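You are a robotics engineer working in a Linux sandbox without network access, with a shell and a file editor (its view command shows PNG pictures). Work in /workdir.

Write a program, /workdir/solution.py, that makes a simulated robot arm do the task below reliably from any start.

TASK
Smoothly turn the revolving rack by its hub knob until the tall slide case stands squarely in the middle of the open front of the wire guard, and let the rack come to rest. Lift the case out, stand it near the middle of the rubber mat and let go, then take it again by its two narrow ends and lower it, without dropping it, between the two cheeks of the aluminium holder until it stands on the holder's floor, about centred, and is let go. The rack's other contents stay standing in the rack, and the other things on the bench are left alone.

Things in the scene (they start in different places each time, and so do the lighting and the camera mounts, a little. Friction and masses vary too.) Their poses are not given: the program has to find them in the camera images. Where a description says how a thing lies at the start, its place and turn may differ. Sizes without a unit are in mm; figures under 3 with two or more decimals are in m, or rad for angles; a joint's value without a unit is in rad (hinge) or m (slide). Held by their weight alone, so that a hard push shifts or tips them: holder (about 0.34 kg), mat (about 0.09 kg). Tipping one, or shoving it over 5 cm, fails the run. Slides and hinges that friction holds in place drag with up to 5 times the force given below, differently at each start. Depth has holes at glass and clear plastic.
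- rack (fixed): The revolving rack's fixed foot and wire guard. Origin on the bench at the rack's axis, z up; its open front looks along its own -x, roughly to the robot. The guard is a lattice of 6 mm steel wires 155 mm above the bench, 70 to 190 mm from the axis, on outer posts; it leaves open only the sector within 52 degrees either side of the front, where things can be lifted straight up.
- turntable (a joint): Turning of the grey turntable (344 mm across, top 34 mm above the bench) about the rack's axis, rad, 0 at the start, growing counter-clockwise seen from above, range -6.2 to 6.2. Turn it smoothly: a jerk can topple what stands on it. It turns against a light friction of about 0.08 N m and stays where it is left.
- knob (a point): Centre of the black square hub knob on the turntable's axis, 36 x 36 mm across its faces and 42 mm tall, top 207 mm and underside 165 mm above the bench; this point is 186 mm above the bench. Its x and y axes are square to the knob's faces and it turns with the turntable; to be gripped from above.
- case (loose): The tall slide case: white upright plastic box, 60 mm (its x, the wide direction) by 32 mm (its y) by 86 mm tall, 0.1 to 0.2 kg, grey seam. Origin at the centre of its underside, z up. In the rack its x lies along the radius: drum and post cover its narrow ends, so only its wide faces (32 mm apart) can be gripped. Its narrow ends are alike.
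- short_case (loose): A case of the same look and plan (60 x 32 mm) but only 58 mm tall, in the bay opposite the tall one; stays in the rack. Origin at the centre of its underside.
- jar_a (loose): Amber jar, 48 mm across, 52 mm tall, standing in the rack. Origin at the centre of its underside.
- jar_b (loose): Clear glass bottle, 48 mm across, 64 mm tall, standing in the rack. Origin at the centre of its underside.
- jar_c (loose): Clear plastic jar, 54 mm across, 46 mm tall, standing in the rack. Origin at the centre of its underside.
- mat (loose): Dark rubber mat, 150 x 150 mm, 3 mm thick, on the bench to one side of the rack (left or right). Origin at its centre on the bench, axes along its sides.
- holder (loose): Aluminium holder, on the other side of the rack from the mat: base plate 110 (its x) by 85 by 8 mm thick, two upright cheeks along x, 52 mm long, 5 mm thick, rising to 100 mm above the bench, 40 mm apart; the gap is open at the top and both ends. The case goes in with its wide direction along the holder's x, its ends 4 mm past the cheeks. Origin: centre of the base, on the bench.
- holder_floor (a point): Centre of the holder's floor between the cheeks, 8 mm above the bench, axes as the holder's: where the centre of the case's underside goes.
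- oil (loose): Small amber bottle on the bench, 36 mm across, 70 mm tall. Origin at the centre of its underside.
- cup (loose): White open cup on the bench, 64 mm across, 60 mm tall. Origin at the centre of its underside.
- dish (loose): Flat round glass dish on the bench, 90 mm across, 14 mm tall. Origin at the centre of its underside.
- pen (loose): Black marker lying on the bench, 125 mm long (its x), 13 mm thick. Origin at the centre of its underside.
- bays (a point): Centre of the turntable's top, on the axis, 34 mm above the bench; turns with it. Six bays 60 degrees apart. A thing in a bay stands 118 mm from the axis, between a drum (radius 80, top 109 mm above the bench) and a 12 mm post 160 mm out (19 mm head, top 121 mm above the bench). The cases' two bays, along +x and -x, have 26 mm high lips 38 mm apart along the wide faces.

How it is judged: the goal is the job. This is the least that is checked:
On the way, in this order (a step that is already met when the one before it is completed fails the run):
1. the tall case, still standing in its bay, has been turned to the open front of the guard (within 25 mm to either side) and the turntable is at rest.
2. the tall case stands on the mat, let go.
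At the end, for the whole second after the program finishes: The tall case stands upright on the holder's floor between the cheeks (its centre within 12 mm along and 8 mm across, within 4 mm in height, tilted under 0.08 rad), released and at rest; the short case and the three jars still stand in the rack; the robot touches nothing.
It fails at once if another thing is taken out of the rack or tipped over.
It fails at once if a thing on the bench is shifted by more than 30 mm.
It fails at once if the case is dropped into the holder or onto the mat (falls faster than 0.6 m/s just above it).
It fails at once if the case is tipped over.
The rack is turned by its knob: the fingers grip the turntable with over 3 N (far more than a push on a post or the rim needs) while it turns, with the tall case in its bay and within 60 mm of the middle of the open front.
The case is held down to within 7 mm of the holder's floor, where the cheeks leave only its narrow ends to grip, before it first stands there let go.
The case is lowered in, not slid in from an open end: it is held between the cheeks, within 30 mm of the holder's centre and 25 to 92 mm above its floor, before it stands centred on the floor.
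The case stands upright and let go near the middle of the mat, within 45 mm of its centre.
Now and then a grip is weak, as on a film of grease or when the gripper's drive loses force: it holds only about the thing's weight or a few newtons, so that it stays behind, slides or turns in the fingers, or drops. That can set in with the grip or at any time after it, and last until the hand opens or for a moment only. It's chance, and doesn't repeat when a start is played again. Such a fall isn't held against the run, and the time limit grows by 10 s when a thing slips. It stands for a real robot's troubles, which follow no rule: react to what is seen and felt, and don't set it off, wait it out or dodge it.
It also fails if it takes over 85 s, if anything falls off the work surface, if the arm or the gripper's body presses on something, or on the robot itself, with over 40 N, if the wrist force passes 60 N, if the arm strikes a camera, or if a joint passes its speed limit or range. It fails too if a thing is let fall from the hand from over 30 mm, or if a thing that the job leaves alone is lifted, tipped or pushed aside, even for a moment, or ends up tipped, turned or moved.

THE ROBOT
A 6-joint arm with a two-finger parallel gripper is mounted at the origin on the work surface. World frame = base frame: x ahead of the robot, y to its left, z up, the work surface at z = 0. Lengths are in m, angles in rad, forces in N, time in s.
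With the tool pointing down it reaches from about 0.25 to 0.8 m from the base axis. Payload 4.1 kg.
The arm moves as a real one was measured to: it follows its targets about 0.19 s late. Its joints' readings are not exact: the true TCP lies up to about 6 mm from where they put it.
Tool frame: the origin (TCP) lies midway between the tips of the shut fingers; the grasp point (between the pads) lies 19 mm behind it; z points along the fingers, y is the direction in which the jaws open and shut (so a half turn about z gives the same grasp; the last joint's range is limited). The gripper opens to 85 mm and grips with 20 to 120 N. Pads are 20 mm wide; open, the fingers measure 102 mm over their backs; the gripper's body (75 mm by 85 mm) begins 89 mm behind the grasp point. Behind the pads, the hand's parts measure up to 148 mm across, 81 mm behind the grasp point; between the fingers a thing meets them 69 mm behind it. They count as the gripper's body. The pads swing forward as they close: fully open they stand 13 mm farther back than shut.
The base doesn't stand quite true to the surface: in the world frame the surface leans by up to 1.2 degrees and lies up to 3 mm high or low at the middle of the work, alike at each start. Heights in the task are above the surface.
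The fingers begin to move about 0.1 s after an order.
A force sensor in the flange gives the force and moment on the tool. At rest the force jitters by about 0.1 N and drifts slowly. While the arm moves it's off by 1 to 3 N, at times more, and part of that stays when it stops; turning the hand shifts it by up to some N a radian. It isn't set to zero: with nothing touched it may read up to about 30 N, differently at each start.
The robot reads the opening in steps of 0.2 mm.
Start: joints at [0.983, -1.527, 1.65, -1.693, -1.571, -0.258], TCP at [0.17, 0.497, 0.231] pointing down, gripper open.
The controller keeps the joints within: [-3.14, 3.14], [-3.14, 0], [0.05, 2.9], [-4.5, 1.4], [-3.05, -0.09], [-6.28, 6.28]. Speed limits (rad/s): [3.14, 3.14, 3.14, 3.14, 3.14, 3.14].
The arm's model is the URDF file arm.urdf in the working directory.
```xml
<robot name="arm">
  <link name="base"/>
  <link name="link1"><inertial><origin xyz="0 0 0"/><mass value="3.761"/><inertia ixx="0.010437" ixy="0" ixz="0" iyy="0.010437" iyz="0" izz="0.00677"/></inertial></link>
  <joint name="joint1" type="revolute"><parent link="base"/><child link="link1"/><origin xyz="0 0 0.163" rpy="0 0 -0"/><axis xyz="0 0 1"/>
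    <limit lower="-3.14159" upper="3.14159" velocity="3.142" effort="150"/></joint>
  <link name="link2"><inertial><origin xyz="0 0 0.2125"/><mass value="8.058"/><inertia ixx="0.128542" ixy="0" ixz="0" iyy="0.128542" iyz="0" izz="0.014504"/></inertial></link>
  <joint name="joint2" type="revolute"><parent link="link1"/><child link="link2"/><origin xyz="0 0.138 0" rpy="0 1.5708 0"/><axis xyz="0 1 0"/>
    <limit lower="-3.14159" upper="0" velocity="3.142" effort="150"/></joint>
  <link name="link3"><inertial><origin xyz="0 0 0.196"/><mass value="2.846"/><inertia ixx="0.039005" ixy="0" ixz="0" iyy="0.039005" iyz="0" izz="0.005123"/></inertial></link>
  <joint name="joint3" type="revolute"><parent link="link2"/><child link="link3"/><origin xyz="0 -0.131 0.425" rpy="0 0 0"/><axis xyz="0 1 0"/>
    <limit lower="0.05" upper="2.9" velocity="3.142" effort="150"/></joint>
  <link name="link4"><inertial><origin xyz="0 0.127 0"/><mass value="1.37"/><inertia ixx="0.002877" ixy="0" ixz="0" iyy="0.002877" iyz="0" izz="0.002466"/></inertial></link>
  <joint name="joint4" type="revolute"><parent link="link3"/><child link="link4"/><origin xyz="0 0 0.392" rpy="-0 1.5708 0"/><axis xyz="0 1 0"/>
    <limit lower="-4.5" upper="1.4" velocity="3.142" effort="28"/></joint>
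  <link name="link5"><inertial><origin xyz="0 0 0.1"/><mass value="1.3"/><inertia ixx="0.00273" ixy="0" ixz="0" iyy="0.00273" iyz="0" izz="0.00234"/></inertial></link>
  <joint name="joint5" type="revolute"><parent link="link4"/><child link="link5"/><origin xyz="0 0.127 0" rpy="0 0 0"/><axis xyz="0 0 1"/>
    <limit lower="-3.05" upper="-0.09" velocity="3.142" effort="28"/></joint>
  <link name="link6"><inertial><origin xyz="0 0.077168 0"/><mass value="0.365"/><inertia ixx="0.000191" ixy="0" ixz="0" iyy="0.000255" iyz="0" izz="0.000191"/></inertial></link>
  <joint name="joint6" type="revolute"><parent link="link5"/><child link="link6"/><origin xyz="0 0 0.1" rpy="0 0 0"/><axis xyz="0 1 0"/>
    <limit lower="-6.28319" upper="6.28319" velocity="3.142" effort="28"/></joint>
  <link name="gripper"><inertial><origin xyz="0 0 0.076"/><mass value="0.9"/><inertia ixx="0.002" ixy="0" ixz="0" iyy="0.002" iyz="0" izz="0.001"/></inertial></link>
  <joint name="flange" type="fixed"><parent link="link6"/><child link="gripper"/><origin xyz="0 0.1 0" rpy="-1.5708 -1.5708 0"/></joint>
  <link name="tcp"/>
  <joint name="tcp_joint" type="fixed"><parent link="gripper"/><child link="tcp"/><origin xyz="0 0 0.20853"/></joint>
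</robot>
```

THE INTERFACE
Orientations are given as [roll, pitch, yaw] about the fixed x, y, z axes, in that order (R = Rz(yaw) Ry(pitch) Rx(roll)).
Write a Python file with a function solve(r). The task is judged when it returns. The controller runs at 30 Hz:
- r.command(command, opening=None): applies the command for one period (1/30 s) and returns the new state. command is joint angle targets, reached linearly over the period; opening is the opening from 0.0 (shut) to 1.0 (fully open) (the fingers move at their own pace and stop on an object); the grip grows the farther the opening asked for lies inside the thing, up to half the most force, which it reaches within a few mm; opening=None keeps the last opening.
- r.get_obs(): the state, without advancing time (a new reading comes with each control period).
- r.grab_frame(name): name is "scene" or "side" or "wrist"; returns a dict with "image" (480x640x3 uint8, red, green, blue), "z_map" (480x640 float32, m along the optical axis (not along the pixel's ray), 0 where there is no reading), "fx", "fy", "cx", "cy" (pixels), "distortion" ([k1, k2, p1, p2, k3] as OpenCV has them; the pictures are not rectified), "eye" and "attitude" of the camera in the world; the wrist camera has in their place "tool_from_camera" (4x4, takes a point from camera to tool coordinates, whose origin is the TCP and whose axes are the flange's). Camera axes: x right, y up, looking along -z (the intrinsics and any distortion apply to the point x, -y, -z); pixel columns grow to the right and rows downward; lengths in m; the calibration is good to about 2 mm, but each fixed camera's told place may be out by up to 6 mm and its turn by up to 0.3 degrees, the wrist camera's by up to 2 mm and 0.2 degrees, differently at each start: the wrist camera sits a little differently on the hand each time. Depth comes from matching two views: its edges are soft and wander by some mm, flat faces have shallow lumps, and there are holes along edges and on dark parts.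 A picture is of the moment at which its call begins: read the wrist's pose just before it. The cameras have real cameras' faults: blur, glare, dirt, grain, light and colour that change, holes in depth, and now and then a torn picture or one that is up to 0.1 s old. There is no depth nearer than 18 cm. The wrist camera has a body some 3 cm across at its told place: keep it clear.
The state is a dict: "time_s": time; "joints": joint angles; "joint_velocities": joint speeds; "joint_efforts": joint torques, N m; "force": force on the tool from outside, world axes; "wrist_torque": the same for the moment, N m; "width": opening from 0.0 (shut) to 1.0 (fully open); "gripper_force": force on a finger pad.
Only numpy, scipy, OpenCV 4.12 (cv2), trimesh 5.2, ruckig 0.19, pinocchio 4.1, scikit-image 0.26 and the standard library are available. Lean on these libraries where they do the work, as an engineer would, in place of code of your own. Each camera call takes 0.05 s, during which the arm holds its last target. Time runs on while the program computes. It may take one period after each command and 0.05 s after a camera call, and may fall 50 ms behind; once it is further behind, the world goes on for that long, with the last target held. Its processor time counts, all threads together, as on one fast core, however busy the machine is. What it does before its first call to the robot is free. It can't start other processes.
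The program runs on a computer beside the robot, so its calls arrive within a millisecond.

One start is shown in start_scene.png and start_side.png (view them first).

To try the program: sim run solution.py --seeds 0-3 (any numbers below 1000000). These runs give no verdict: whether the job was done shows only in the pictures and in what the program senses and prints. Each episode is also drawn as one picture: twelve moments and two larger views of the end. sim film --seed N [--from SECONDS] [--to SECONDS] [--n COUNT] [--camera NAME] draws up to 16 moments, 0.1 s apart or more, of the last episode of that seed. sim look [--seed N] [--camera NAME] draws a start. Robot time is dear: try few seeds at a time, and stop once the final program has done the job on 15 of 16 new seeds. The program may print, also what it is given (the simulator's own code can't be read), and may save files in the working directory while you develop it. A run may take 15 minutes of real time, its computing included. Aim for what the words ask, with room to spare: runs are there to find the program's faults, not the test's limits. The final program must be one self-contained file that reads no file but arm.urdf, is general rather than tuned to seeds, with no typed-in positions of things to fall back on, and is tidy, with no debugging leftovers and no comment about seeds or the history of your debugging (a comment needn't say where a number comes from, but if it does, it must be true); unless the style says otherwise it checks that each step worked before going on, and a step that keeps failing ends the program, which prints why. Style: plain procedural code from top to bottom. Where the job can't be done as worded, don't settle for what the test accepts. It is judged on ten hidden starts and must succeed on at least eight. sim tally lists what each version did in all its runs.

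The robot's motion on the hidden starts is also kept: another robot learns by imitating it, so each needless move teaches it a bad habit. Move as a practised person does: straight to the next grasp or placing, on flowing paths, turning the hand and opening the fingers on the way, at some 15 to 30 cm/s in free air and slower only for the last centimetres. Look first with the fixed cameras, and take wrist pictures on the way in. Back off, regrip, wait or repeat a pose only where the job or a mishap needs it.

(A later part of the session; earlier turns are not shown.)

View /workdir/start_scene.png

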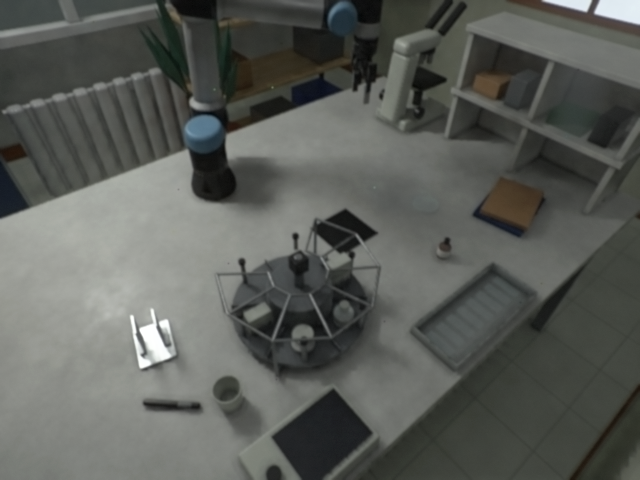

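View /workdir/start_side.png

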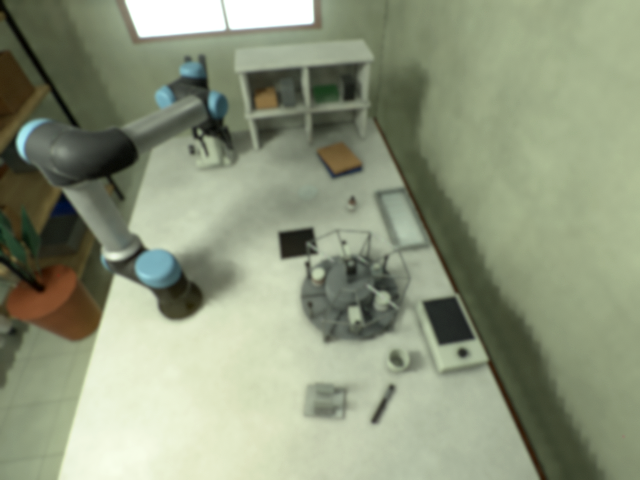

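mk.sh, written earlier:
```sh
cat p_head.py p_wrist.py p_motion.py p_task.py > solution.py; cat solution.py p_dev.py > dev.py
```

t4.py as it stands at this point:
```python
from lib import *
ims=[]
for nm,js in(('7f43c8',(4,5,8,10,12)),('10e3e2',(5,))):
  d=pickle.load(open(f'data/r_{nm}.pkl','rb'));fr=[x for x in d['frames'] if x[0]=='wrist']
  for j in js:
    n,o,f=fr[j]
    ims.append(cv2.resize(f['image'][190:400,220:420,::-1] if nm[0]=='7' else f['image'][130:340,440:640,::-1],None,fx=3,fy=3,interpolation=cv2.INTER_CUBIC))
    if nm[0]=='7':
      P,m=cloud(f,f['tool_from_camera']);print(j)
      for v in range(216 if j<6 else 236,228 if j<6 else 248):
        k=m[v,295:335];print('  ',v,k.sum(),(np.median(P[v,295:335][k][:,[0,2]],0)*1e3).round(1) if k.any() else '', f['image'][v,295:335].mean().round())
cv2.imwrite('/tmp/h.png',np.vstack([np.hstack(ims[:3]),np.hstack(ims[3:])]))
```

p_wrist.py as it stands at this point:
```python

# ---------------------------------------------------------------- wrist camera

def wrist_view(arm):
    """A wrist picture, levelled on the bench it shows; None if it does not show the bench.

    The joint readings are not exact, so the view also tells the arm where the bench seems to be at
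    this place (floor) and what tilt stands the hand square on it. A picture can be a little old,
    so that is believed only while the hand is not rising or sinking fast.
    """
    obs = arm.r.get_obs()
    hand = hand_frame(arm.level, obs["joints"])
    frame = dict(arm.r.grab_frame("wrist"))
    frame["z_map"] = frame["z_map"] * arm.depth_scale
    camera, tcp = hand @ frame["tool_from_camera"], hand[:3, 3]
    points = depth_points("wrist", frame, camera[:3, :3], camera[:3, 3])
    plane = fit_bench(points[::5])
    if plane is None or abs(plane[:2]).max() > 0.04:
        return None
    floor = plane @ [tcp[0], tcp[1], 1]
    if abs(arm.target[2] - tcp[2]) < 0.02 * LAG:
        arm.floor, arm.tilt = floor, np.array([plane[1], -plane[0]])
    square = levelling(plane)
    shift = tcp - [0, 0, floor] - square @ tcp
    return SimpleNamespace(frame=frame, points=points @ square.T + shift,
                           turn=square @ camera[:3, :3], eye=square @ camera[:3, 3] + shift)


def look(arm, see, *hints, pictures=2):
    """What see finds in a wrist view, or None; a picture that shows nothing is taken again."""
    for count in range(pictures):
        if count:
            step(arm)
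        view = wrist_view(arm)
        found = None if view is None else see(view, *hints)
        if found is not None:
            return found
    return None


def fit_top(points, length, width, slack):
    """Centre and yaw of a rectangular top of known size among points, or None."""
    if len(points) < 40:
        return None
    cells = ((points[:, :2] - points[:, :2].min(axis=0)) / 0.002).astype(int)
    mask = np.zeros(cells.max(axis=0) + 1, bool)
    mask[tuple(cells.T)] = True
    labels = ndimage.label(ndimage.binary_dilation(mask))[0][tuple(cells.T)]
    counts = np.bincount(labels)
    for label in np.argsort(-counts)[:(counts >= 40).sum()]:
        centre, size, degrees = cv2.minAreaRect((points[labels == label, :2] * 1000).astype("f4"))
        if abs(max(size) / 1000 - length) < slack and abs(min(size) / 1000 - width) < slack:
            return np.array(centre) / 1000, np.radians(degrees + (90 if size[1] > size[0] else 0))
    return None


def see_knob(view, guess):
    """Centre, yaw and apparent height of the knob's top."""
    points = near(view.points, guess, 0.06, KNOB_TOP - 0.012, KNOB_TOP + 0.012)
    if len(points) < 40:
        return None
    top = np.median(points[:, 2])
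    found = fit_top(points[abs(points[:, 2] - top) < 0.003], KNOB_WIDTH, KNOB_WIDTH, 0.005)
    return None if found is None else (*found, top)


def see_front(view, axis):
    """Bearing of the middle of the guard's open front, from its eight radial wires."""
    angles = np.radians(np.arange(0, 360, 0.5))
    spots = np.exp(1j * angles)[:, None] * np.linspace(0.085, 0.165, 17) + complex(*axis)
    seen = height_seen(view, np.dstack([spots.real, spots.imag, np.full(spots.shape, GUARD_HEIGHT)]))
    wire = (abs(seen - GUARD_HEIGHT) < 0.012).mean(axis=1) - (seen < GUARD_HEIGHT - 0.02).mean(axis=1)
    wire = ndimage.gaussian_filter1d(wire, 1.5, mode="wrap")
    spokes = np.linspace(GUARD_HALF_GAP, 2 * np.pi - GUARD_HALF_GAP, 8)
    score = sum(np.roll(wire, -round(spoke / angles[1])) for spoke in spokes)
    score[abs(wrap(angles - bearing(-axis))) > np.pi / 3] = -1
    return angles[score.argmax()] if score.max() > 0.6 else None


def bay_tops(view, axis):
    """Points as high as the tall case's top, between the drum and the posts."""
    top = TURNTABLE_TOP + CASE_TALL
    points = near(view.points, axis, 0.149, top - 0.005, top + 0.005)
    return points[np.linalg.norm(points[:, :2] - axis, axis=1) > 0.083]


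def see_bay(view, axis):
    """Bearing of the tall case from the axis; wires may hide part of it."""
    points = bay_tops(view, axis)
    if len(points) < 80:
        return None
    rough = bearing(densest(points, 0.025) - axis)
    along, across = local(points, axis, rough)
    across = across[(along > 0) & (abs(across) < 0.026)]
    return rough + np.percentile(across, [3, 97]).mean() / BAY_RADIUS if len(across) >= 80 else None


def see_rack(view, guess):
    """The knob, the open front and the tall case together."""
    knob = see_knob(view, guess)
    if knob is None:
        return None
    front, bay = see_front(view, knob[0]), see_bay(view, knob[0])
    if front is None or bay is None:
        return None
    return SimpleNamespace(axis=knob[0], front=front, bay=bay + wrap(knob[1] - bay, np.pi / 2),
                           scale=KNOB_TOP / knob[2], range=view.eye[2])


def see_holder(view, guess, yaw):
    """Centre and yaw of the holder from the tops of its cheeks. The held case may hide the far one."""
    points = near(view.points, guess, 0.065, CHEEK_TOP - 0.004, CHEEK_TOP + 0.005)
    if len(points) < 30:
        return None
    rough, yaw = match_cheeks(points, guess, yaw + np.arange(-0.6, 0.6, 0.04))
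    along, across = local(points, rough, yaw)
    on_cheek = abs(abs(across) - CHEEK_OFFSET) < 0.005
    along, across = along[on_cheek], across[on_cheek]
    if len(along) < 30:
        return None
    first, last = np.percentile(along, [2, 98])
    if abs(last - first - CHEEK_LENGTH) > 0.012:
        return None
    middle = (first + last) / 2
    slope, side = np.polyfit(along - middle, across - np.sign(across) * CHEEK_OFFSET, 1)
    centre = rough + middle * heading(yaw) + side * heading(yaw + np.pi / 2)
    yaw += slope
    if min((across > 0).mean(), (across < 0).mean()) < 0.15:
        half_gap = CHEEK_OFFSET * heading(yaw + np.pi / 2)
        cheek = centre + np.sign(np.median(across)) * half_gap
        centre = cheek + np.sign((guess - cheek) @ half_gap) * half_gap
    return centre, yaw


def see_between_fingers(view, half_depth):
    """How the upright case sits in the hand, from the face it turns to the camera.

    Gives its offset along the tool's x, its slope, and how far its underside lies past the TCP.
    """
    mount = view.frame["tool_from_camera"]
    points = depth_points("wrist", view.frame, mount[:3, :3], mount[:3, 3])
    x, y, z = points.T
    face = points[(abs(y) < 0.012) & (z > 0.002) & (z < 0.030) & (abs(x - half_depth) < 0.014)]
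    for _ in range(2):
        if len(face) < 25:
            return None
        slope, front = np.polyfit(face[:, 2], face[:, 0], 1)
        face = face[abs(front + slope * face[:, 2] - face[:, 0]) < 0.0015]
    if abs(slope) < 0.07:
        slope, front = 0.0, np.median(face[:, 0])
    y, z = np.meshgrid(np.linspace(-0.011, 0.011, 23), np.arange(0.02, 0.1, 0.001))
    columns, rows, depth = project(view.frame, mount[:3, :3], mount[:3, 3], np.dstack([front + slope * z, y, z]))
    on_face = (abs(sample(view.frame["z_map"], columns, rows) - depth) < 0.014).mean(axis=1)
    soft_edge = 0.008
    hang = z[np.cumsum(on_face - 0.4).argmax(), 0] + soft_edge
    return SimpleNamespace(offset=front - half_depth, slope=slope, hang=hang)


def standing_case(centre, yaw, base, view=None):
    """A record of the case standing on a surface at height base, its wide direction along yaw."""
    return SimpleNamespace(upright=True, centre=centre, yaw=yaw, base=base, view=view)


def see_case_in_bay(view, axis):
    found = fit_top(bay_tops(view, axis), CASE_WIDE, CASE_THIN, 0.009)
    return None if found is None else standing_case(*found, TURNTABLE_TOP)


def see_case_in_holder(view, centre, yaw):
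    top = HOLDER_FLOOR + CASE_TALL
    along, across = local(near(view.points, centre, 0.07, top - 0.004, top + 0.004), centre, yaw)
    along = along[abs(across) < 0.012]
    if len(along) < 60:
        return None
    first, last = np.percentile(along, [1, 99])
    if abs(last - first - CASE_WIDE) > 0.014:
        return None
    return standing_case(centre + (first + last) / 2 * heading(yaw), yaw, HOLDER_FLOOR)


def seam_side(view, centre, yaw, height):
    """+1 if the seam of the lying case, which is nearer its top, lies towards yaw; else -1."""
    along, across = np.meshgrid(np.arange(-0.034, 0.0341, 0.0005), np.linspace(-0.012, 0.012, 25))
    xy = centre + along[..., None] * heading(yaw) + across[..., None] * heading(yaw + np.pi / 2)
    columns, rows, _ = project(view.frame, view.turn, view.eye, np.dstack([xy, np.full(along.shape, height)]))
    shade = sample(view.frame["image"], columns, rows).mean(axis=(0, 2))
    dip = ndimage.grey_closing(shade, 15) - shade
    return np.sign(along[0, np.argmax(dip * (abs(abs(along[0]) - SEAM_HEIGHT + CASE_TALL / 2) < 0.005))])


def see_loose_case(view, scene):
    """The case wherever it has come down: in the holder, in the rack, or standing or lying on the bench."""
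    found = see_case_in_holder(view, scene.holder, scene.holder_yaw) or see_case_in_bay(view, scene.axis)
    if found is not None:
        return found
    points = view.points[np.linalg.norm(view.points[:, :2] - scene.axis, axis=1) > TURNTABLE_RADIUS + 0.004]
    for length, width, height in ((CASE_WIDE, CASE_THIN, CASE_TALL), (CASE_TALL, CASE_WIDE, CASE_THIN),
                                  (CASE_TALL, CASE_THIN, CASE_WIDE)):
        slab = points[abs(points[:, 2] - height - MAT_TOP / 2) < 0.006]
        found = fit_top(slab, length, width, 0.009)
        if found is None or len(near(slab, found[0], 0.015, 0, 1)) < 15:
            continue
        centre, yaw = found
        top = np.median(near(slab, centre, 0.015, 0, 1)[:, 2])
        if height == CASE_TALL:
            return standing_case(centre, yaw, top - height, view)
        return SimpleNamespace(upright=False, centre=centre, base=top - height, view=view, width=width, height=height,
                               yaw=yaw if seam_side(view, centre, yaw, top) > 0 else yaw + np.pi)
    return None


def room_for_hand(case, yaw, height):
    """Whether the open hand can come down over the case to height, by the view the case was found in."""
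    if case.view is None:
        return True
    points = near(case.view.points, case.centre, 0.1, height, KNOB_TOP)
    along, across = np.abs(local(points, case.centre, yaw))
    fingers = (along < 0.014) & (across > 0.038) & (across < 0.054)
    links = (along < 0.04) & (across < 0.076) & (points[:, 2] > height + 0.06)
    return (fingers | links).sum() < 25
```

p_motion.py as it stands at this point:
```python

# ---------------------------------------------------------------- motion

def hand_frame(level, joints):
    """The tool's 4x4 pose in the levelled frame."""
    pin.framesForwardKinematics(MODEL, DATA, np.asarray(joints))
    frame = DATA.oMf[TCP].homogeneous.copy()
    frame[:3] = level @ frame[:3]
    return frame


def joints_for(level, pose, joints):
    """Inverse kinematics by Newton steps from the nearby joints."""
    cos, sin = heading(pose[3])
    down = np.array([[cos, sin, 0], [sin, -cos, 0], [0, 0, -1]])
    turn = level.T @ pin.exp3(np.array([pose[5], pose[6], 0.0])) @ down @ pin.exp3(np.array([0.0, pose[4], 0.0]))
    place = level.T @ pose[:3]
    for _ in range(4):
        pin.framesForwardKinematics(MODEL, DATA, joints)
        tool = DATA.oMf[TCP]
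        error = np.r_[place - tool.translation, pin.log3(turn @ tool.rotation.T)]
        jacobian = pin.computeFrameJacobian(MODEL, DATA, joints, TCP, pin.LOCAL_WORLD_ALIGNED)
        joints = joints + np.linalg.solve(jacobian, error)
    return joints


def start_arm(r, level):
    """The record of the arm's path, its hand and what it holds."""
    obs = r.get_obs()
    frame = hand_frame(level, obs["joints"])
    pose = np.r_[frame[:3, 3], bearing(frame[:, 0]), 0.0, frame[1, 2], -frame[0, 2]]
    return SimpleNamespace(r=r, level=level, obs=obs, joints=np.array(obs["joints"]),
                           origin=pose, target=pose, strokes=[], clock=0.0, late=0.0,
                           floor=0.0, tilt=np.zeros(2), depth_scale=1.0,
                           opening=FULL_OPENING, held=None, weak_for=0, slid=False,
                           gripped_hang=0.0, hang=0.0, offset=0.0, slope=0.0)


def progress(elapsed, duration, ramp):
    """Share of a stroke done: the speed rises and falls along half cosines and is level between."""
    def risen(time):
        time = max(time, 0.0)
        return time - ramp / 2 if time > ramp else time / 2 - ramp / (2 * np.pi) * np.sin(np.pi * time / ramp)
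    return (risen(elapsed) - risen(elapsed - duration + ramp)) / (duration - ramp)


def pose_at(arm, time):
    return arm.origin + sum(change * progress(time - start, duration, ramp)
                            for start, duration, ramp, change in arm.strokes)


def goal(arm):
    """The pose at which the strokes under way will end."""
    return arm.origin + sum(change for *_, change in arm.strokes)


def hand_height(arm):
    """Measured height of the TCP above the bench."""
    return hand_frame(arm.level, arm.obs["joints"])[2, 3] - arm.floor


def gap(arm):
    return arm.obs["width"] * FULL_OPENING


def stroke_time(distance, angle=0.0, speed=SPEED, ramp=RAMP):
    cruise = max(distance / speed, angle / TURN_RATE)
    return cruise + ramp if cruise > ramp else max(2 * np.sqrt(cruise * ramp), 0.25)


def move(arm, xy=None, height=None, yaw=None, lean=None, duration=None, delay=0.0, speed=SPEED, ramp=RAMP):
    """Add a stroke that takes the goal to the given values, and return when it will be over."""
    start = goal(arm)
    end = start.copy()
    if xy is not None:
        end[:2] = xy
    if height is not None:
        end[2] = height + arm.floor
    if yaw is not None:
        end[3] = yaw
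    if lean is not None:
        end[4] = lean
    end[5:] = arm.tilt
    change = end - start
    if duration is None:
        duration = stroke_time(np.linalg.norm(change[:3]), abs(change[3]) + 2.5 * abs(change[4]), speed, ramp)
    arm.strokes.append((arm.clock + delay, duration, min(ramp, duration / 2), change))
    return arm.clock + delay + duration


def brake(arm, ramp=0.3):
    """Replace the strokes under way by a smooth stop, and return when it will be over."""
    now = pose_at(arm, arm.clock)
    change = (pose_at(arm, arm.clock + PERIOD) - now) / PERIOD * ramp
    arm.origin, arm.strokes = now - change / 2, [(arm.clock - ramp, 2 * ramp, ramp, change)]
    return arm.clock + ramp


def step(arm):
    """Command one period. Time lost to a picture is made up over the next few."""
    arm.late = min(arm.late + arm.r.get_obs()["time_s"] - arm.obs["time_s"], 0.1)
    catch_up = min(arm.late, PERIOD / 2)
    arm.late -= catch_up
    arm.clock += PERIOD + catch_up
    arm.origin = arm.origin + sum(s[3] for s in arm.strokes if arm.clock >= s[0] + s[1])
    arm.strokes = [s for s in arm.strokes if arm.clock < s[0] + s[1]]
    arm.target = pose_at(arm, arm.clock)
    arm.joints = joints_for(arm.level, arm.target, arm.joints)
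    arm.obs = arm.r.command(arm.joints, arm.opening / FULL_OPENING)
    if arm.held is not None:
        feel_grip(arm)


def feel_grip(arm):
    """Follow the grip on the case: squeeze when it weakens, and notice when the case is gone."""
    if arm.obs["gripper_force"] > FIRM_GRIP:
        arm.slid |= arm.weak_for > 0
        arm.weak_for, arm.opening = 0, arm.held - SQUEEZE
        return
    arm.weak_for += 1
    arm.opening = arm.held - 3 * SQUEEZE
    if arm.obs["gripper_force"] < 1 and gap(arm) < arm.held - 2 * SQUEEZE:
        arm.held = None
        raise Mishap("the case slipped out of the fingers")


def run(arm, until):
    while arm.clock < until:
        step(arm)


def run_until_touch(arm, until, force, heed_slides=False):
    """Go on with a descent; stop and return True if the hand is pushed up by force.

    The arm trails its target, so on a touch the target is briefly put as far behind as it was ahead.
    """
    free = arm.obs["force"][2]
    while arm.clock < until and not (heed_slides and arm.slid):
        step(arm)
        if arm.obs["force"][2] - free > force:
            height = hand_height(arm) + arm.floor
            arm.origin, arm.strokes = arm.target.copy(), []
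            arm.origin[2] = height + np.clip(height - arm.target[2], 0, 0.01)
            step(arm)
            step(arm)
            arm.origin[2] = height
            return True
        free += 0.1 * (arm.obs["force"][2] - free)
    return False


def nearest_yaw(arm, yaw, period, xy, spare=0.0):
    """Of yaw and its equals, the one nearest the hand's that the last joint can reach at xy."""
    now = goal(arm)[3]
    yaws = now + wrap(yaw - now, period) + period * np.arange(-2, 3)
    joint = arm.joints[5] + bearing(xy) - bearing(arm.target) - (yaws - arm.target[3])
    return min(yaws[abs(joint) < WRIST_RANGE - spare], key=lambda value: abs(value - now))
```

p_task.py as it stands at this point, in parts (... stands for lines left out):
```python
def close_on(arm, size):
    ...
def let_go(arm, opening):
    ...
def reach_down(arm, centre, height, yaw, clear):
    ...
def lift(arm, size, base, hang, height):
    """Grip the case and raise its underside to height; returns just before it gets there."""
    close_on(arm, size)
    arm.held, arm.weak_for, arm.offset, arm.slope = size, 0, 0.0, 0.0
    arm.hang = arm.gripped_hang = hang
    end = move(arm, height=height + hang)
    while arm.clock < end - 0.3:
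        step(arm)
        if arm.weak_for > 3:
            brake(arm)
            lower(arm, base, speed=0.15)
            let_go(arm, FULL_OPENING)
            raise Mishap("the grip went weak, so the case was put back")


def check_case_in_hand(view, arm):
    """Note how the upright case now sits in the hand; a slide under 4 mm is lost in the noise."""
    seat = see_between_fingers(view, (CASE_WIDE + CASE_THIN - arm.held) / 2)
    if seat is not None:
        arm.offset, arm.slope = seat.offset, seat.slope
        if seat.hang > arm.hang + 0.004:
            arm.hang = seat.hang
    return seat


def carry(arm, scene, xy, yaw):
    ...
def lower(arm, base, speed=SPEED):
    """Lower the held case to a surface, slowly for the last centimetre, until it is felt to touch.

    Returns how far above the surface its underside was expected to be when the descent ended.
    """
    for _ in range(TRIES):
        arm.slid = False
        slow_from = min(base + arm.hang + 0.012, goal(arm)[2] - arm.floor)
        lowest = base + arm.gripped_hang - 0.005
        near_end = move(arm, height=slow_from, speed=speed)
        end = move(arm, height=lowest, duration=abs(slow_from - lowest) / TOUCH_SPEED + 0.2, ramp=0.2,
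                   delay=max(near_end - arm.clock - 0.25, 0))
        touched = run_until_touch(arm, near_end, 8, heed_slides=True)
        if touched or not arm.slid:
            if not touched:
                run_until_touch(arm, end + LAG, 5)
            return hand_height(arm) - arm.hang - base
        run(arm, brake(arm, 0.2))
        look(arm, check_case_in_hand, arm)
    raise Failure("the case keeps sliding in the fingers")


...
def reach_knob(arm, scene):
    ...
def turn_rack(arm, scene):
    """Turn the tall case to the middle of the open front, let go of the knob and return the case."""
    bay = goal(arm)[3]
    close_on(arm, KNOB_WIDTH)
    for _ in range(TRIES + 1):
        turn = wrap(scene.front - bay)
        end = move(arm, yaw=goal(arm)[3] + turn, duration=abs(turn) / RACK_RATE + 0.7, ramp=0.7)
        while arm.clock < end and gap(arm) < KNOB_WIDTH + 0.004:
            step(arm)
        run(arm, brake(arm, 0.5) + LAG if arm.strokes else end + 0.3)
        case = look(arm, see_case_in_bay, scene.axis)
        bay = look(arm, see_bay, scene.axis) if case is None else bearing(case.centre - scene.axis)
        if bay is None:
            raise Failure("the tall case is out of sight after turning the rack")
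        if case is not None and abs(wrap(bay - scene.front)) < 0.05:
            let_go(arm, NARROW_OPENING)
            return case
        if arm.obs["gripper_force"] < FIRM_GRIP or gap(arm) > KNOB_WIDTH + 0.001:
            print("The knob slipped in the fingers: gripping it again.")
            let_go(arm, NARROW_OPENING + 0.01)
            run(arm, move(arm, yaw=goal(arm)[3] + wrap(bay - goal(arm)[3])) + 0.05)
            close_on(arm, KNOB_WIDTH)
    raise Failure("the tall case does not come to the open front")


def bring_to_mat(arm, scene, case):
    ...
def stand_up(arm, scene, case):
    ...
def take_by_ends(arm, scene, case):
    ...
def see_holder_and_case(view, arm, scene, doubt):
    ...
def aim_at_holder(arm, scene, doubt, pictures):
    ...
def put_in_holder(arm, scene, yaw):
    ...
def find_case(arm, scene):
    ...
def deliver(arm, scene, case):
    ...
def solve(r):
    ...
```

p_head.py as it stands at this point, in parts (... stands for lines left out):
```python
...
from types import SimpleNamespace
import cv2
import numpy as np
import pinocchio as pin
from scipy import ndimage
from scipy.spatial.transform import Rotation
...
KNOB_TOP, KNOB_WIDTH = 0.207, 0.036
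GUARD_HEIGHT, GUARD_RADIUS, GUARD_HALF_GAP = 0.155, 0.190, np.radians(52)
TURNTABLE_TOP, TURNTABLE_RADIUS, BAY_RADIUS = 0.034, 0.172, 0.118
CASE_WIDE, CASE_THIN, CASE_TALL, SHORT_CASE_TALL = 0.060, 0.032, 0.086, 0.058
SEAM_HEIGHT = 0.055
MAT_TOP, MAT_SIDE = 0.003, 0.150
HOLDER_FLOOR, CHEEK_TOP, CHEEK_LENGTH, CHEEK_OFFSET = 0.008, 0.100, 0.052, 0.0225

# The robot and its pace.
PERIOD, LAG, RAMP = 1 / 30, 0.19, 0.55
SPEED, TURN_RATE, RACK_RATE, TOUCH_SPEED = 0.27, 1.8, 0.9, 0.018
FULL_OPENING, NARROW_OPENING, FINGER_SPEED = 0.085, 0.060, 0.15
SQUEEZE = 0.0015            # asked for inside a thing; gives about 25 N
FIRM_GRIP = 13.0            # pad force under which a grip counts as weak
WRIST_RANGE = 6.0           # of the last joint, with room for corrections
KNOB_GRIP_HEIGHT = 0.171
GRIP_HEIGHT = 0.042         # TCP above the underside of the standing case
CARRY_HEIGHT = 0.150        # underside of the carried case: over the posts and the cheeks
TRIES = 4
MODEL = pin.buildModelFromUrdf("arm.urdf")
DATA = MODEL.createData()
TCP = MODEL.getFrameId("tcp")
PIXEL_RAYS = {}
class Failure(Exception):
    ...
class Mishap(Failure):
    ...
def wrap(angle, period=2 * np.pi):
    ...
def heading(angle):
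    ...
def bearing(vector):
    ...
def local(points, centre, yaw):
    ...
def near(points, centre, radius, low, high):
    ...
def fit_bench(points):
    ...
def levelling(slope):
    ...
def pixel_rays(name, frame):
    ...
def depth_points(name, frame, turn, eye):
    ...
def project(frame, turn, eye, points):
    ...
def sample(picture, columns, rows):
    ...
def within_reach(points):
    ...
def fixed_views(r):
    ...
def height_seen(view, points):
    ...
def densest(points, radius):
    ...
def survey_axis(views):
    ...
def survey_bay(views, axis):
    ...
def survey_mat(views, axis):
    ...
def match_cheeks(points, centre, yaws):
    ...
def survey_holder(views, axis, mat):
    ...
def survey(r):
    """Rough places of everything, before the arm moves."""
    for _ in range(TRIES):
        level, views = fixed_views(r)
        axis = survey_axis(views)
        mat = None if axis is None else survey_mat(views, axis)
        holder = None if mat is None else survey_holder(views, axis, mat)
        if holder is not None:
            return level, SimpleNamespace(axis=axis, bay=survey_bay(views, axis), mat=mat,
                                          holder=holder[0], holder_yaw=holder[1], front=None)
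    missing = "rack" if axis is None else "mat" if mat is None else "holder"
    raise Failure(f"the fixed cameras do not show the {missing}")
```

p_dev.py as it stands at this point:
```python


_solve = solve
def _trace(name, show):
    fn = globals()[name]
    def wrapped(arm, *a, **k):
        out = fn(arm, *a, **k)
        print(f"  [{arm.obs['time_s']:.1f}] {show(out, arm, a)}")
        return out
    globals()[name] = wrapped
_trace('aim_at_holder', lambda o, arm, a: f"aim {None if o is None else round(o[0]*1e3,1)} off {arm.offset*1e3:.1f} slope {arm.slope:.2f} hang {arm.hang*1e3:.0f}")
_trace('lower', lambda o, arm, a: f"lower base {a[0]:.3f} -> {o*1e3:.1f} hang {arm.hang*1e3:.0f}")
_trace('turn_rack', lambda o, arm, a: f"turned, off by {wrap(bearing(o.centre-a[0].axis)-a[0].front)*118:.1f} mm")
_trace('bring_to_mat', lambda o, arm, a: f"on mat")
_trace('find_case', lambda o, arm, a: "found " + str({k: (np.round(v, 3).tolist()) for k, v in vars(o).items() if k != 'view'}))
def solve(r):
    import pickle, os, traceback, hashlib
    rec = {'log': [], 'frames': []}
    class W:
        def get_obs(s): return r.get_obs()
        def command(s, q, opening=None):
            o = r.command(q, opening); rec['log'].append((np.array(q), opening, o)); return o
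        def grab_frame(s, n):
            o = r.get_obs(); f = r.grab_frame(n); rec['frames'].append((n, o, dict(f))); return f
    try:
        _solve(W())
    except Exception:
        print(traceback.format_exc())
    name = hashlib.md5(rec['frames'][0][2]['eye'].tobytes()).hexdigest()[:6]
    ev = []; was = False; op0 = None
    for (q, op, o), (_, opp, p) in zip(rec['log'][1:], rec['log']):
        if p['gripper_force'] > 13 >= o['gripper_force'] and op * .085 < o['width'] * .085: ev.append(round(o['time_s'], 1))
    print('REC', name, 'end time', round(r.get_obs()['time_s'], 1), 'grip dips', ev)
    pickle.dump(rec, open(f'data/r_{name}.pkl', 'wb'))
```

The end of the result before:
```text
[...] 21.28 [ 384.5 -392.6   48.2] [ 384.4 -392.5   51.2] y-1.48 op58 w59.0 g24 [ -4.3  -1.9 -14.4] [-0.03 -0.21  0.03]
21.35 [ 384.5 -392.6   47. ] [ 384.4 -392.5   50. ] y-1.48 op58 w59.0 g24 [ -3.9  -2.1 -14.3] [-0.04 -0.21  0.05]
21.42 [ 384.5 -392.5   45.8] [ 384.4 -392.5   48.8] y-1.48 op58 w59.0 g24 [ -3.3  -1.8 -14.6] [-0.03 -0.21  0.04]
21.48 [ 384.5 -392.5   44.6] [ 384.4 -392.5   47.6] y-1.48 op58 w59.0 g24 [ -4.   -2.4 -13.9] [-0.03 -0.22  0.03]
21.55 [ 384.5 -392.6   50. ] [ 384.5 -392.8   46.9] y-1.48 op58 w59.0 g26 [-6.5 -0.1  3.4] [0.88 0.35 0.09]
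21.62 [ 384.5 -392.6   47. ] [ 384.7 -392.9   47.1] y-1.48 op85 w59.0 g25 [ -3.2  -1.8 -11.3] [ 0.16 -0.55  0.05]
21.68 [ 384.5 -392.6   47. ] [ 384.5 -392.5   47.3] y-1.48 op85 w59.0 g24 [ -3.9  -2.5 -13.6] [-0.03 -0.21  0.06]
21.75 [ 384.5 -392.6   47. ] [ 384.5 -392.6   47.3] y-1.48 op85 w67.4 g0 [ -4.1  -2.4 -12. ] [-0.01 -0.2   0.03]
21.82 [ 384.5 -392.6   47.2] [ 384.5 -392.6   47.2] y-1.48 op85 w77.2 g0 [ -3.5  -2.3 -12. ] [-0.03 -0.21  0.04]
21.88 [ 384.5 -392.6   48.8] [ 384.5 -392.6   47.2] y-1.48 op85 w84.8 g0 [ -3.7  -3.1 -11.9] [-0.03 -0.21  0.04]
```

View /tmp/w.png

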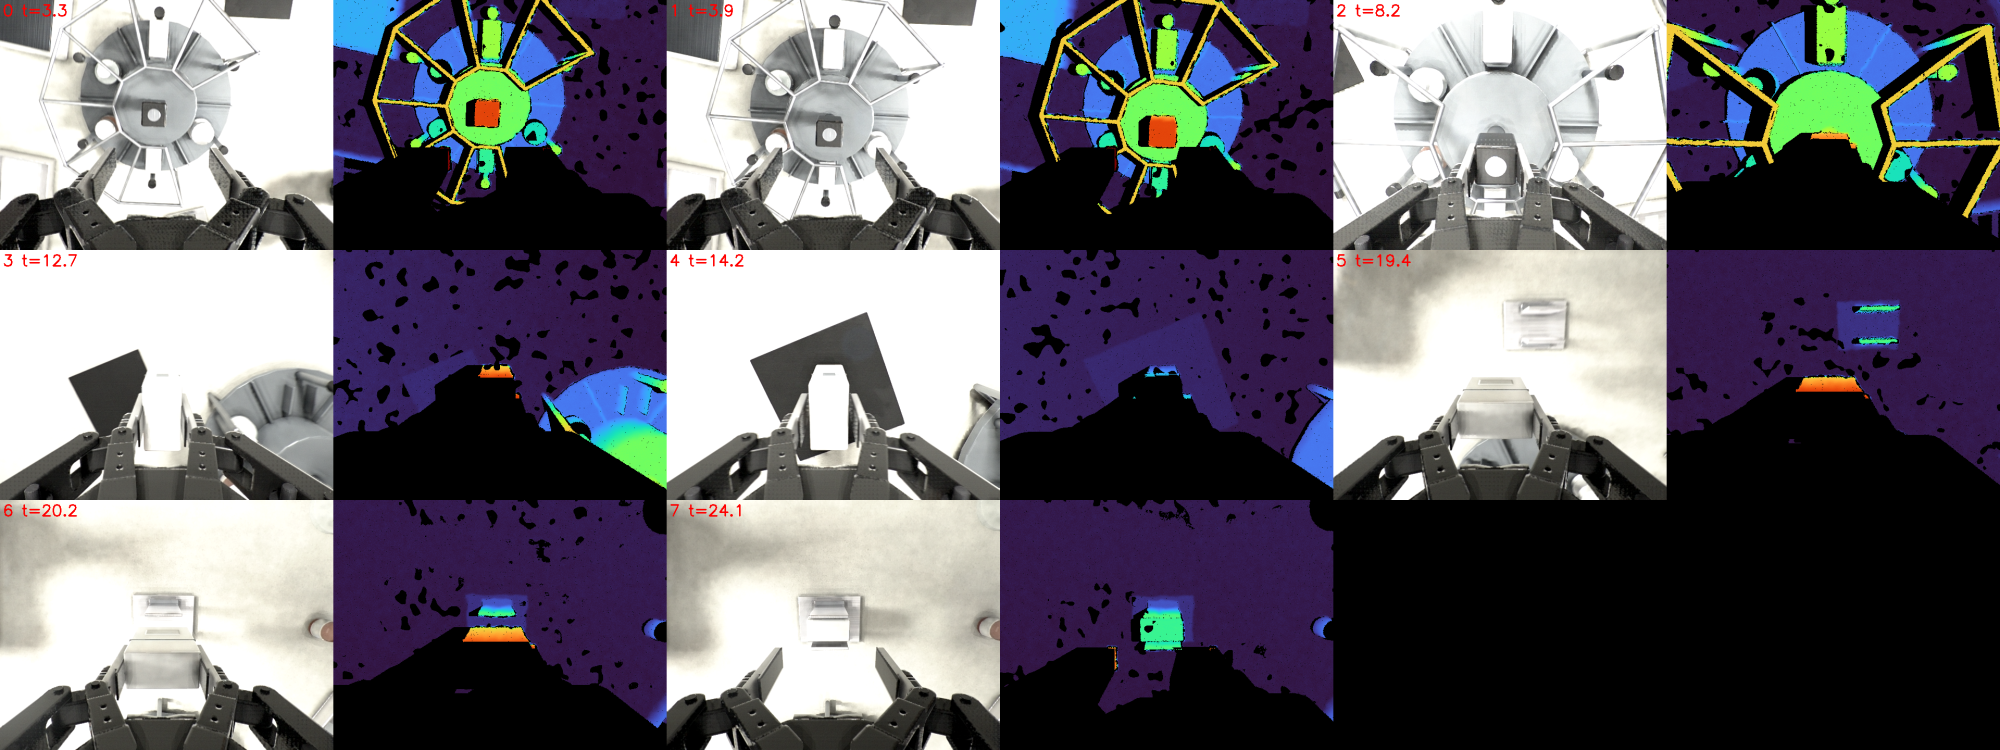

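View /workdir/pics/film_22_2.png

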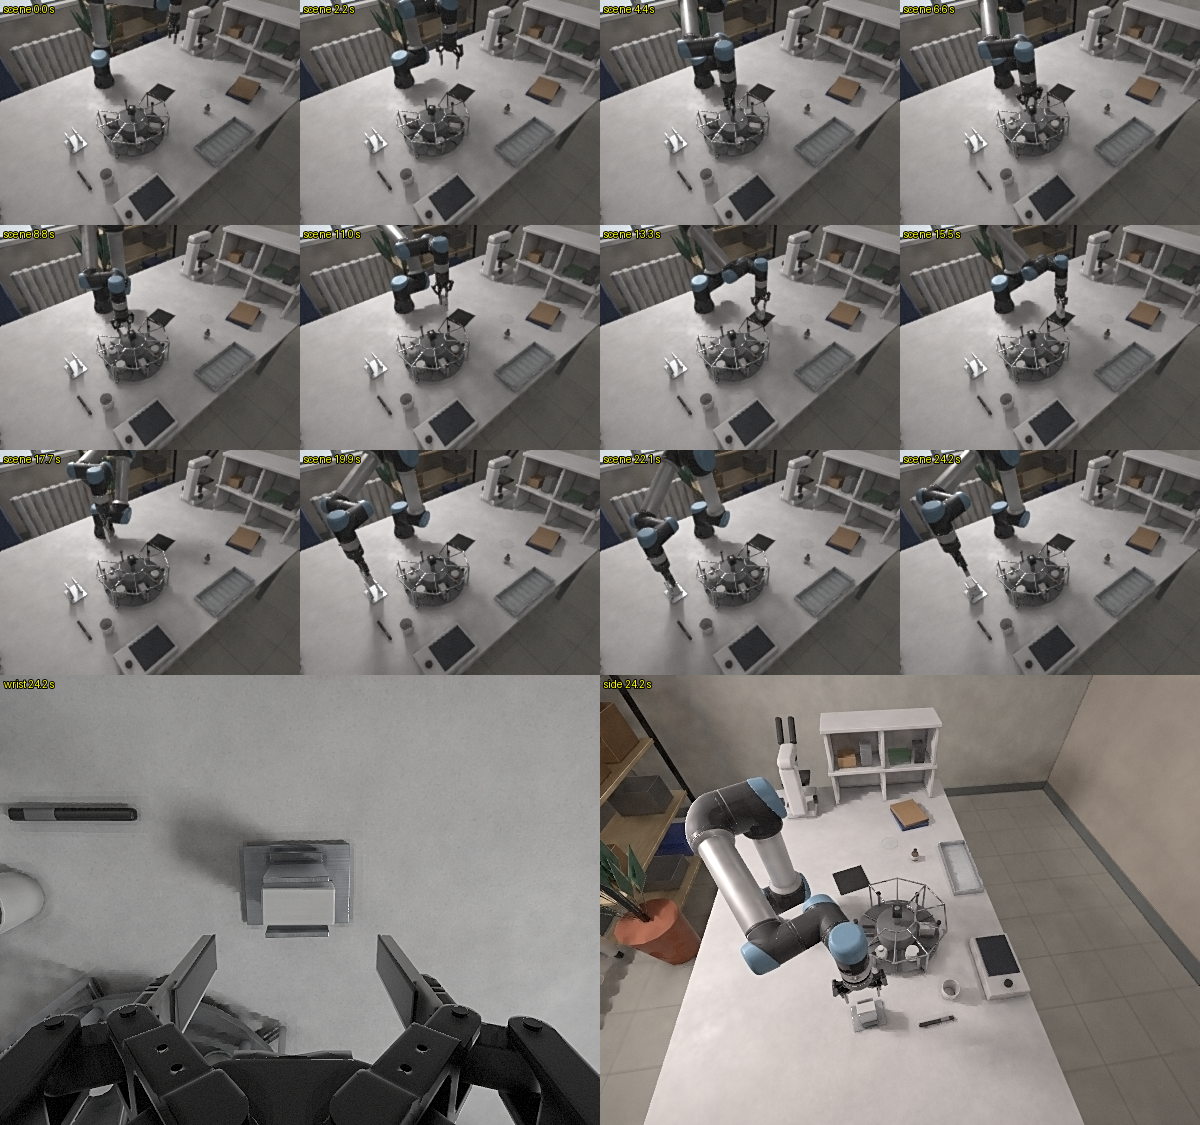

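```bash
cd /workdir; cat > t6.py <<'E'
import pickle,glob
src=open('solution.py').read()
exec(src)
for nm,truth in(('10e3e2',(50.4,42.3)),('bb23a9',(43,42.7)),('1fcf34',(42.4,43)),('7f43c8',(43,42.4))):
  d=pickle.load(open(f'data/r_{nm}.pkl','rb'));fr=[x for x in d['frames'] if x[0]=='wrist']
  for j,(n,o,f) in enumerate(fr):
    if o['gripper_force']<13 or abs(o['width']*85-35)<2: continue
    hd=.03 if o['width']<.5 else .016
    v=SimpleNamespace(frame=f);s=see_between_fingers(v,hd);m=f['tool_from_camera']
    y,z=np.meshgrid(np.linspace(-hd*0-.012 if hd>.02 else -.022,.012 if hd>.02 else .022,45),np.arange(.02,.1,.001))
    c,r_,dep=project(f,m[:3,:3],m[:3,3],np.dstack([z*0+hd+s.offset,y,z]));zz=sample(f['z_map'],c,r_)
    out=[]
    for tol in(.014,.025):
      on=(abs(zz-dep)<tol).mean(1);off=(zz>dep+tol).mean(1)
      out+=[round(z[np.cumsum(on-off-.1).argmax(),0]*1e3-truth[hd<.02])]
    print(nm,j,hd,'old err',round(s.hang*1e3-truth[hd<.02]),out)
E
python t6.py
```

```text
10e3e2 3 0.03 old err -11 [-3, -3]
10e3e2 5 0.016 old err 3 [-5, -5]
10e3e2 6 0.016 old err 4 [-4, -1]
bb23a9 3 0.03 old err -2 [-10, -7]
bb23a9 5 0.016 old err -1 [-6, -3]
bb23a9 6 0.016 old err 1 [-5, -5]
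1fcf34 3 0.03 old err -2 [-10, -10]
1fcf34 5 0.016 old err -4 [-9, -9]
1fcf34 6 0.016 old err -2 [-10, -7]
7f43c8 3 0.03 old err -1 [-9, -5]
7f43c8 5 0.016 old err 5 [-6, -3]
7f43c8 6 0.016 old err 2 [-3, -3]
```

```bash
cd /workdir; python - <<'E'
def sub(p,a,b):
    s=open(p).read();assert a in s,(p,a);open(p,'w').write(s.replace(a,b))
s=open('p_wrist.py').read()
a=s.index("    y, z = np.meshgrid(np.linspace(-0.011");b=s.index("    return SimpleNamespace(offset=front")
s=s[:a]+'''    half_width = (CASE_WIDE + CASE_THIN) / 2 - half_depth
    y, z = np.meshgrid(np.linspace(-0.75, 0.75, 41) * half_width, np.arange(0.02, 0.1, 0.001))
    columns, rows, depth = project(view.frame, mount[:3, :3], mount[:3, 3], np.dstack([front + slope * z, y, z]))
    beyond = sample(view.frame["z_map"], columns, rows) - depth
    on_face = (abs(beyond) < 0.025).mean(axis=1) - (beyond > 0.025).mean(axis=1)
    soft_edge = 0.005
    hang = z[np.cumsum(on_face - 0.1).argmax(), 0] + soft_edge
'''+s[b:]
open('p_wrist.py','w').write(s)
sub('p_motion.py','weak_for=0, slid=False,','weak_for=0, slides=0,')
sub('p_motion.py','arm.slid |= arm.weak_for > 0','arm.slides += arm.weak_for > 0')
sub('p_motion.py','''    free = arm.obs["force"][2]
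    while arm.clock < until and not (heed_slides and arm.slid):''','''    free, slides = arm.obs["force"][2], arm.slides
    while arm.clock < until and not (heed_slides and arm.slides > slides):''')
sub('p_task.py','arm.held, arm.weak_for, arm.offset, arm.slope = size, 0, 0.0, 0.0','arm.held, arm.weak_for, arm.slides, arm.offset, arm.slope = size, 0, 0, 0.0, 0.0')
sub('p_task.py','< 0.05:\n            let_go(arm, NARROW','< 0.07:\n            let_go(arm, NARROW')
sub('p_task.py','a slide under 4 mm','a slide under 5 mm')
sub('p_task.py','arm.hang + 0.004','arm.hang + 0.005')
sub('p_head.py','0.9, 0.018','0.9, 0.010')
s=open('p_task.py').read()
a=s.index("    for _ in range(TRIES):\n        arm.slid = False");b=s.index("        run(arm, brake(arm, 0.2))")
s=s[:a]+'''    for _ in range(TRIES):
        slides, now = arm.slides, goal(arm)[2] - arm.floor
        slow_from = min(base + arm.hang + (0.022 if slides else 0.013), now)
        lowest = base + arm.gripped_hang - 0.005
        near_end = move(arm, height=slow_from, speed=speed)
        # Two creeping strokes together at first, and only one around where the touch is due.
        delay, early = max(near_end - arm.clock - 0.25, 0), max(slow_from - base - arm.hang - 0.001, 0) / 2
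        move(arm, height=slow_from - early, duration=early / TOUCH_SPEED + 0.2, ramp=0.2, delay=delay)
        end = move(arm, height=lowest, duration=abs(slow_from - early - lowest) / TOUCH_SPEED + 0.2, ramp=0.2,
                   delay=delay)
        touched = run_until_touch(arm, near_end, 8, heed_slides=True)
        if touched or arm.slides == slides:
            if not touched:
                run_until_touch(arm, end + LAG, 4)
            return hand_height(arm) - arm.hang - base
'''+s[b:]
open('p_task.py','w').write(s)
sub('p_dev.py',"            o = r.command(q, opening);","""            t = r.get_obs()['time_s']; key = hashlib.md5(rec['frames'][0][2]['eye'].tobytes()).hexdigest()[:6]
            for t0, dur, op in FAULTS.get(key, []):
                if t0 <= t < t0 + dur: opening = op / 85
            o = r.command(q, opening);""")
sub('p_dev.py',"_solve = solve","_solve = solve\nFAULTS = {}")
E
sh mk.sh; cp dev.py fault.py; cat >> fault.py <<'E'
FAULTS = {'10e3e2': [(6.0, 1.0, 46), (20.9, .3, 64)], 'bb23a9': [(11.2, .3, 36)], '1fcf34': [(17.0, .3, 64)], '7f43c8': [(11.0, .3, 36)]}
E
sim run fault.py --seeds 0-3
```

```text
seed 0: ran (16.28 s)
  peaks (forces smoothed over 0.04 s; joint_speed as a share of its limit): {'wrist_N': 52.96, 'joint_speed': 0.29}
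  printed:
    The knob slipped in the fingers: gripping it again.
      [11.0] turned, off by -1.9 mm
    Mishap: the case slipped out of the fingers.
    Traceback (most recent call last):
      File "/workdir/fault.py", line 965, in deliver
        case = bring_to_mat(arm, scene, case)
      File "/workdir/fault.py", line 992, in wrapped
        out = fn(arm, *a, **k)
      File "/workdir/fault.py", line 821, in bring_to_mat
        lift(arm, CASE_THIN, case.base, GRIP_HEIGHT, CARRY_HEIGHT)
        ~~~~^^^^^^^^^^^^^^^^^^^^^^^^^^^^^^^^^^^^^^^^^^^^^^^^^^^^^^
      File "/workdir/fault.py", line 697, in lift
        lower(arm, base, speed=0.15)
        ~~~~~^^^^^^^^^^^^^^^^^^^^^^^
      File "/workdir/fault.py", line 992, in wrapped
        out = fn(arm, *a, **k)
      File "/workdir/fault.py", line 747, in lower
        touched = run_until_touch(arm, near_end, 8, heed_slides=True)
      File "/workdir/fault.py", line 625, in run_until_touch
        step(arm)
        ~~~~^^^^^
      File "/workdir/fault.py", line 597, in step
        feel_grip(arm)
        ~~~~~~~~~^^^^^
      File "/workdir/fault.py", line 610, in feel_grip
        raise Mishap("the case slipped out of the fingers")
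    program.Mishap: the case slipped out of the fingers
    
    During handling of the above exception, another exception occurred:
    
    Traceback (most recent call last):
      File "/workdir/fault.py", line 1014, in solve
        _solve(W())
        ~~~~~~^^^^^
      File "/workdir/fault.py", line 981, in solve
        deliver(arm, scene, case)
        ~~~~~~~^^^^^^^^^^^^^^^^^^
      File "/workdir/fault.py", line 971, in deliver
        case = find_case(arm, scene)
      File "/workdir/fault.py", line 993, in wrapped
        print(f"  [{arm.obs['time_s']:.1f}] {show(out, arm, a)}")
                                             ~~~~^^^^^^^^^^^^^
      File "/workdir/fault.py", line 1000, in <lambda>
        _trace('find_case', lambda o, arm, a: "found " + str({k: (np.round(v, 3).tolist()) for k, v in vars(o).items() if k != 'view'}))
                                                                  ~~~~~~~~^^^^^^
    numpy._core._exceptions._UFuncOutputCastingError: Cannot cast ufunc 'multiply' output from dtype('float64') to dtype('bool') with casting rule 'same_kind'
    
    REC 10e3e2 end time 15.0 grip dips [13.2]
seed 1: ran (13.82 s)
  peaks (forces smoothed over 0.04 s; joint_speed as a share of its limit): {'wrist_N': 13.22, 'joint_speed': 0.28}
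  printed:
      [7.6] turned, off by 3.6 mm
    Mishap: the case slipped out of the fingers.
    Traceback (most recent call last):
      File "/workdir/fault.py", line 965, in deliver
        case = bring_to_mat(arm, scene, case)
      File "/workdir/fault.py", line 992, in wrapped
        out = fn(arm, *a, **k)
      File "/workdir/fault.py", line 824, in bring_to_mat
        look(arm, check_case_in_hand, arm)
        ~~~~^^^^^^^^^^^^^^^^^^^^^^^^^^^^^^
      File "/workdir/fault.py", line 296, in look
        step(arm)
        ~~~~^^^^^
      File "/workdir/fault.py", line 597, in step
        feel_grip(arm)
        ~~~~~~~~~^^^^^
      File "/workdir/fault.py", line 610, in feel_grip
        raise Mishap("the case slipped out of the fingers")
    program.Mishap: the case slipped out of the fingers
    
    During handling of the above exception, another exception occurred:
    
    Traceback (most recent call last):
      File "/workdir/fault.py", line 1014, in solve
        _solve(W())
        ~~~~~~^^^^^
      File "/workdir/fault.py", line 981, in solve
        deliver(arm, scene, case)
        ~~~~~~~^^^^^^^^^^^^^^^^^^
      File "/workdir/fault.py", line 971, in deliver
        case = find_case(arm, scene)
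      File "/workdir/fault.py", line 993, in wrapped
        print(f"  [{arm.obs['time_s']:.1f}] {show(out, arm, a)}")
                                             ~~~~^^^^^^^^^^^^^
      File "/workdir/fault.py", line 1000, in <lambda>
        _trace('find_case', lambda o, arm, a: "found " + str({k: (np.round(v, 3).tolist()) for k, v in vars(o).items() if k != 'view'}))
                                                                  ~~~~~~~~^^^^^^
    numpy._core._exceptions._UFuncOutputCastingError: Cannot cast ufunc 'multiply' output from dtype('float64') to dtype('bool') with casting rule 'same_kind'
    
    REC bb23a9 end time 12.5 grip dips []
seed 2: ran (21.0 s, 0.07 s of it while the program computed)
  peaks (forces smoothed over 0.04 s; joint_speed as a share of its limit): {'wrist_N': 28.59, 'joint_speed': 0.57}
  printed:
      [7.1] turned, off by 2.5 mm
      [13.1] lower base 0.003 -> 0.5 hang 42
      [13.3] on mat
    Mishap: the case slipped out of the fingers.
    Traceback (most recent call last):
      File "/workdir/fault.py", line 967, in deliver
        put_in_holder(arm, scene, take_by_ends(arm, scene, case))
        ~~~~~~~~~~~~~^^^^^^^^^^^^^^^^^^^^^^^^^^^^^^^^^^^^^^^^^^^^
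      File "/workdir/fault.py", line 912, in put_in_holder
        run(arm, end - 0.5)
        ~~~^^^^^^^^^^^^^^^^
      File "/workdir/fault.py", line 615, in run
        step(arm)
        ~~~~^^^^^
      File "/workdir/fault.py", line 597, in step
        feel_grip(arm)
        ~~~~~~~~~^^^^^
      File "/workdir/fault.py", line 610, in feel_grip
        raise Mishap("the case slipped out of the fingers")
    program.Mishap: the case slipped out of the fingers
    
    During handling of the above exception, another exception occurred:
    
    Traceback (most recent call last):
      File "/workdir/fault.py", line 1014, in solve
        _solve(W())
        ~~~~~~^^^^^
      File "/workdir/fault.py", line 981, in solve
        deliver(arm, scene, case)
        ~~~~~~~^^^^^^^^^^^^^^^^^^
      File "/workdir/fault.py", line 971, in deliver
        case = find_case(arm, scene)
      File "/workdir/fault.py", line 993, in wrapped
        print(f"  [{arm.obs['time_s']:.1f}] {show(out, arm, a)}")
                                             ~~~~^^^^^^^^^^^^^
      File "/workdir/fault.py", line 1000, in <lambda>
        _trace('find_case', lambda o, arm, a: "found " + str({k: (np.round(v, 3).tolist()) for k, v in vars(o).items() if k != 'view'}))
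                                                                  ~~~~~~~~^^^^^^
    numpy._core._exceptions._UFuncOutputCastingError: Cannot cast ufunc 'multiply' output from dtype('float64') to dtype('bool') with casting rule 'same_kind'
    
    REC 1fcf34 end time 19.7 grip dips []
seed 3: ran (13.6 s, 0.07 s of it while the program computed)
  peaks (forces smoothed over 0.04 s; joint_speed as a share of its limit): {'wrist_N': 14.51, 'joint_speed': 0.28}
  printed:
      [8.4] turned, off by -2.5 mm
    Mishap: the case slipped out of the fingers.
    Traceback (most recent call last):
      File "/workdir/fault.py", line 965, in deliver
        case = bring_to_mat(arm, scene, case)
      File "/workdir/fault.py", line 992, in wrapped
        out = fn(arm, *a, **k)
      File "/workdir/fault.py", line 823, in bring_to_mat
        run(arm, carry(arm, scene, scene.mat, yaw) - 0.45)
        ~~~^^^^^^^^^^^^^^^^^^^^^^^^^^^^^^^^^^^^^^^^^^^^^^^
      File "/workdir/fault.py", line 615, in run
        step(arm)
        ~~~~^^^^^
      File "/workdir/fault.py", line 597, in step
        feel_grip(arm)
        ~~~~~~~~~^^^^^
      File "/workdir/fault.py", line 610, in feel_grip
        raise Mishap("the case slipped out of the fingers")
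    program.Mishap: the case slipped out of the fingers
    
    During handling of the above exception, another exception occurred:
    
    Traceback (most recent call last):
      File "/workdir/fault.py", line 1014, in solve
        _solve(W())
        ~~~~~~^^^^^
      File "/workdir/fault.py", line 981, in solve
        deliver(arm, scene, case)
        ~~~~~~~^^^^^^^^^^^^^^^^^^
      File "/workdir/fault.py", line 971, in deliver
        case = find_case(arm, scene)
      File "/workdir/fault.py", line 993, in wrapped
        print(f"  [{arm.obs['time_s']:.1f}] {show(out, arm, a)}")
                                             ~~~~^^^^^^^^^^^^^
      File "/workdir/fault.py", line 1000, in <lambda>
        _trace('find_case', lambda o, arm, a: "found " + str({k: (np.round(v, 3).tolist()) for k, v in vars(o).items() if k != 'view'}))
                                                                  ~~~~~~~~^^^^^^
    numpy._core._exceptions._UFuncOutputCastingError: Cannot cast ufunc 'multiply' output from dtype('float64') to dtype('bool') with casting rule 'same_kind'
    
    REC 7f43c8 end time 12.3 grip dips []
seed 0 drawn, picture: /workdir/pics/film_26_0.png
seed 1 drawn, picture: /workdir/pics/film_26_1.png
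seed 2 drawn, picture: /workdir/pics/film_26_2.png
seed 3 drawn, picture: /workdir/pics/film_26_3.png
4 run
```

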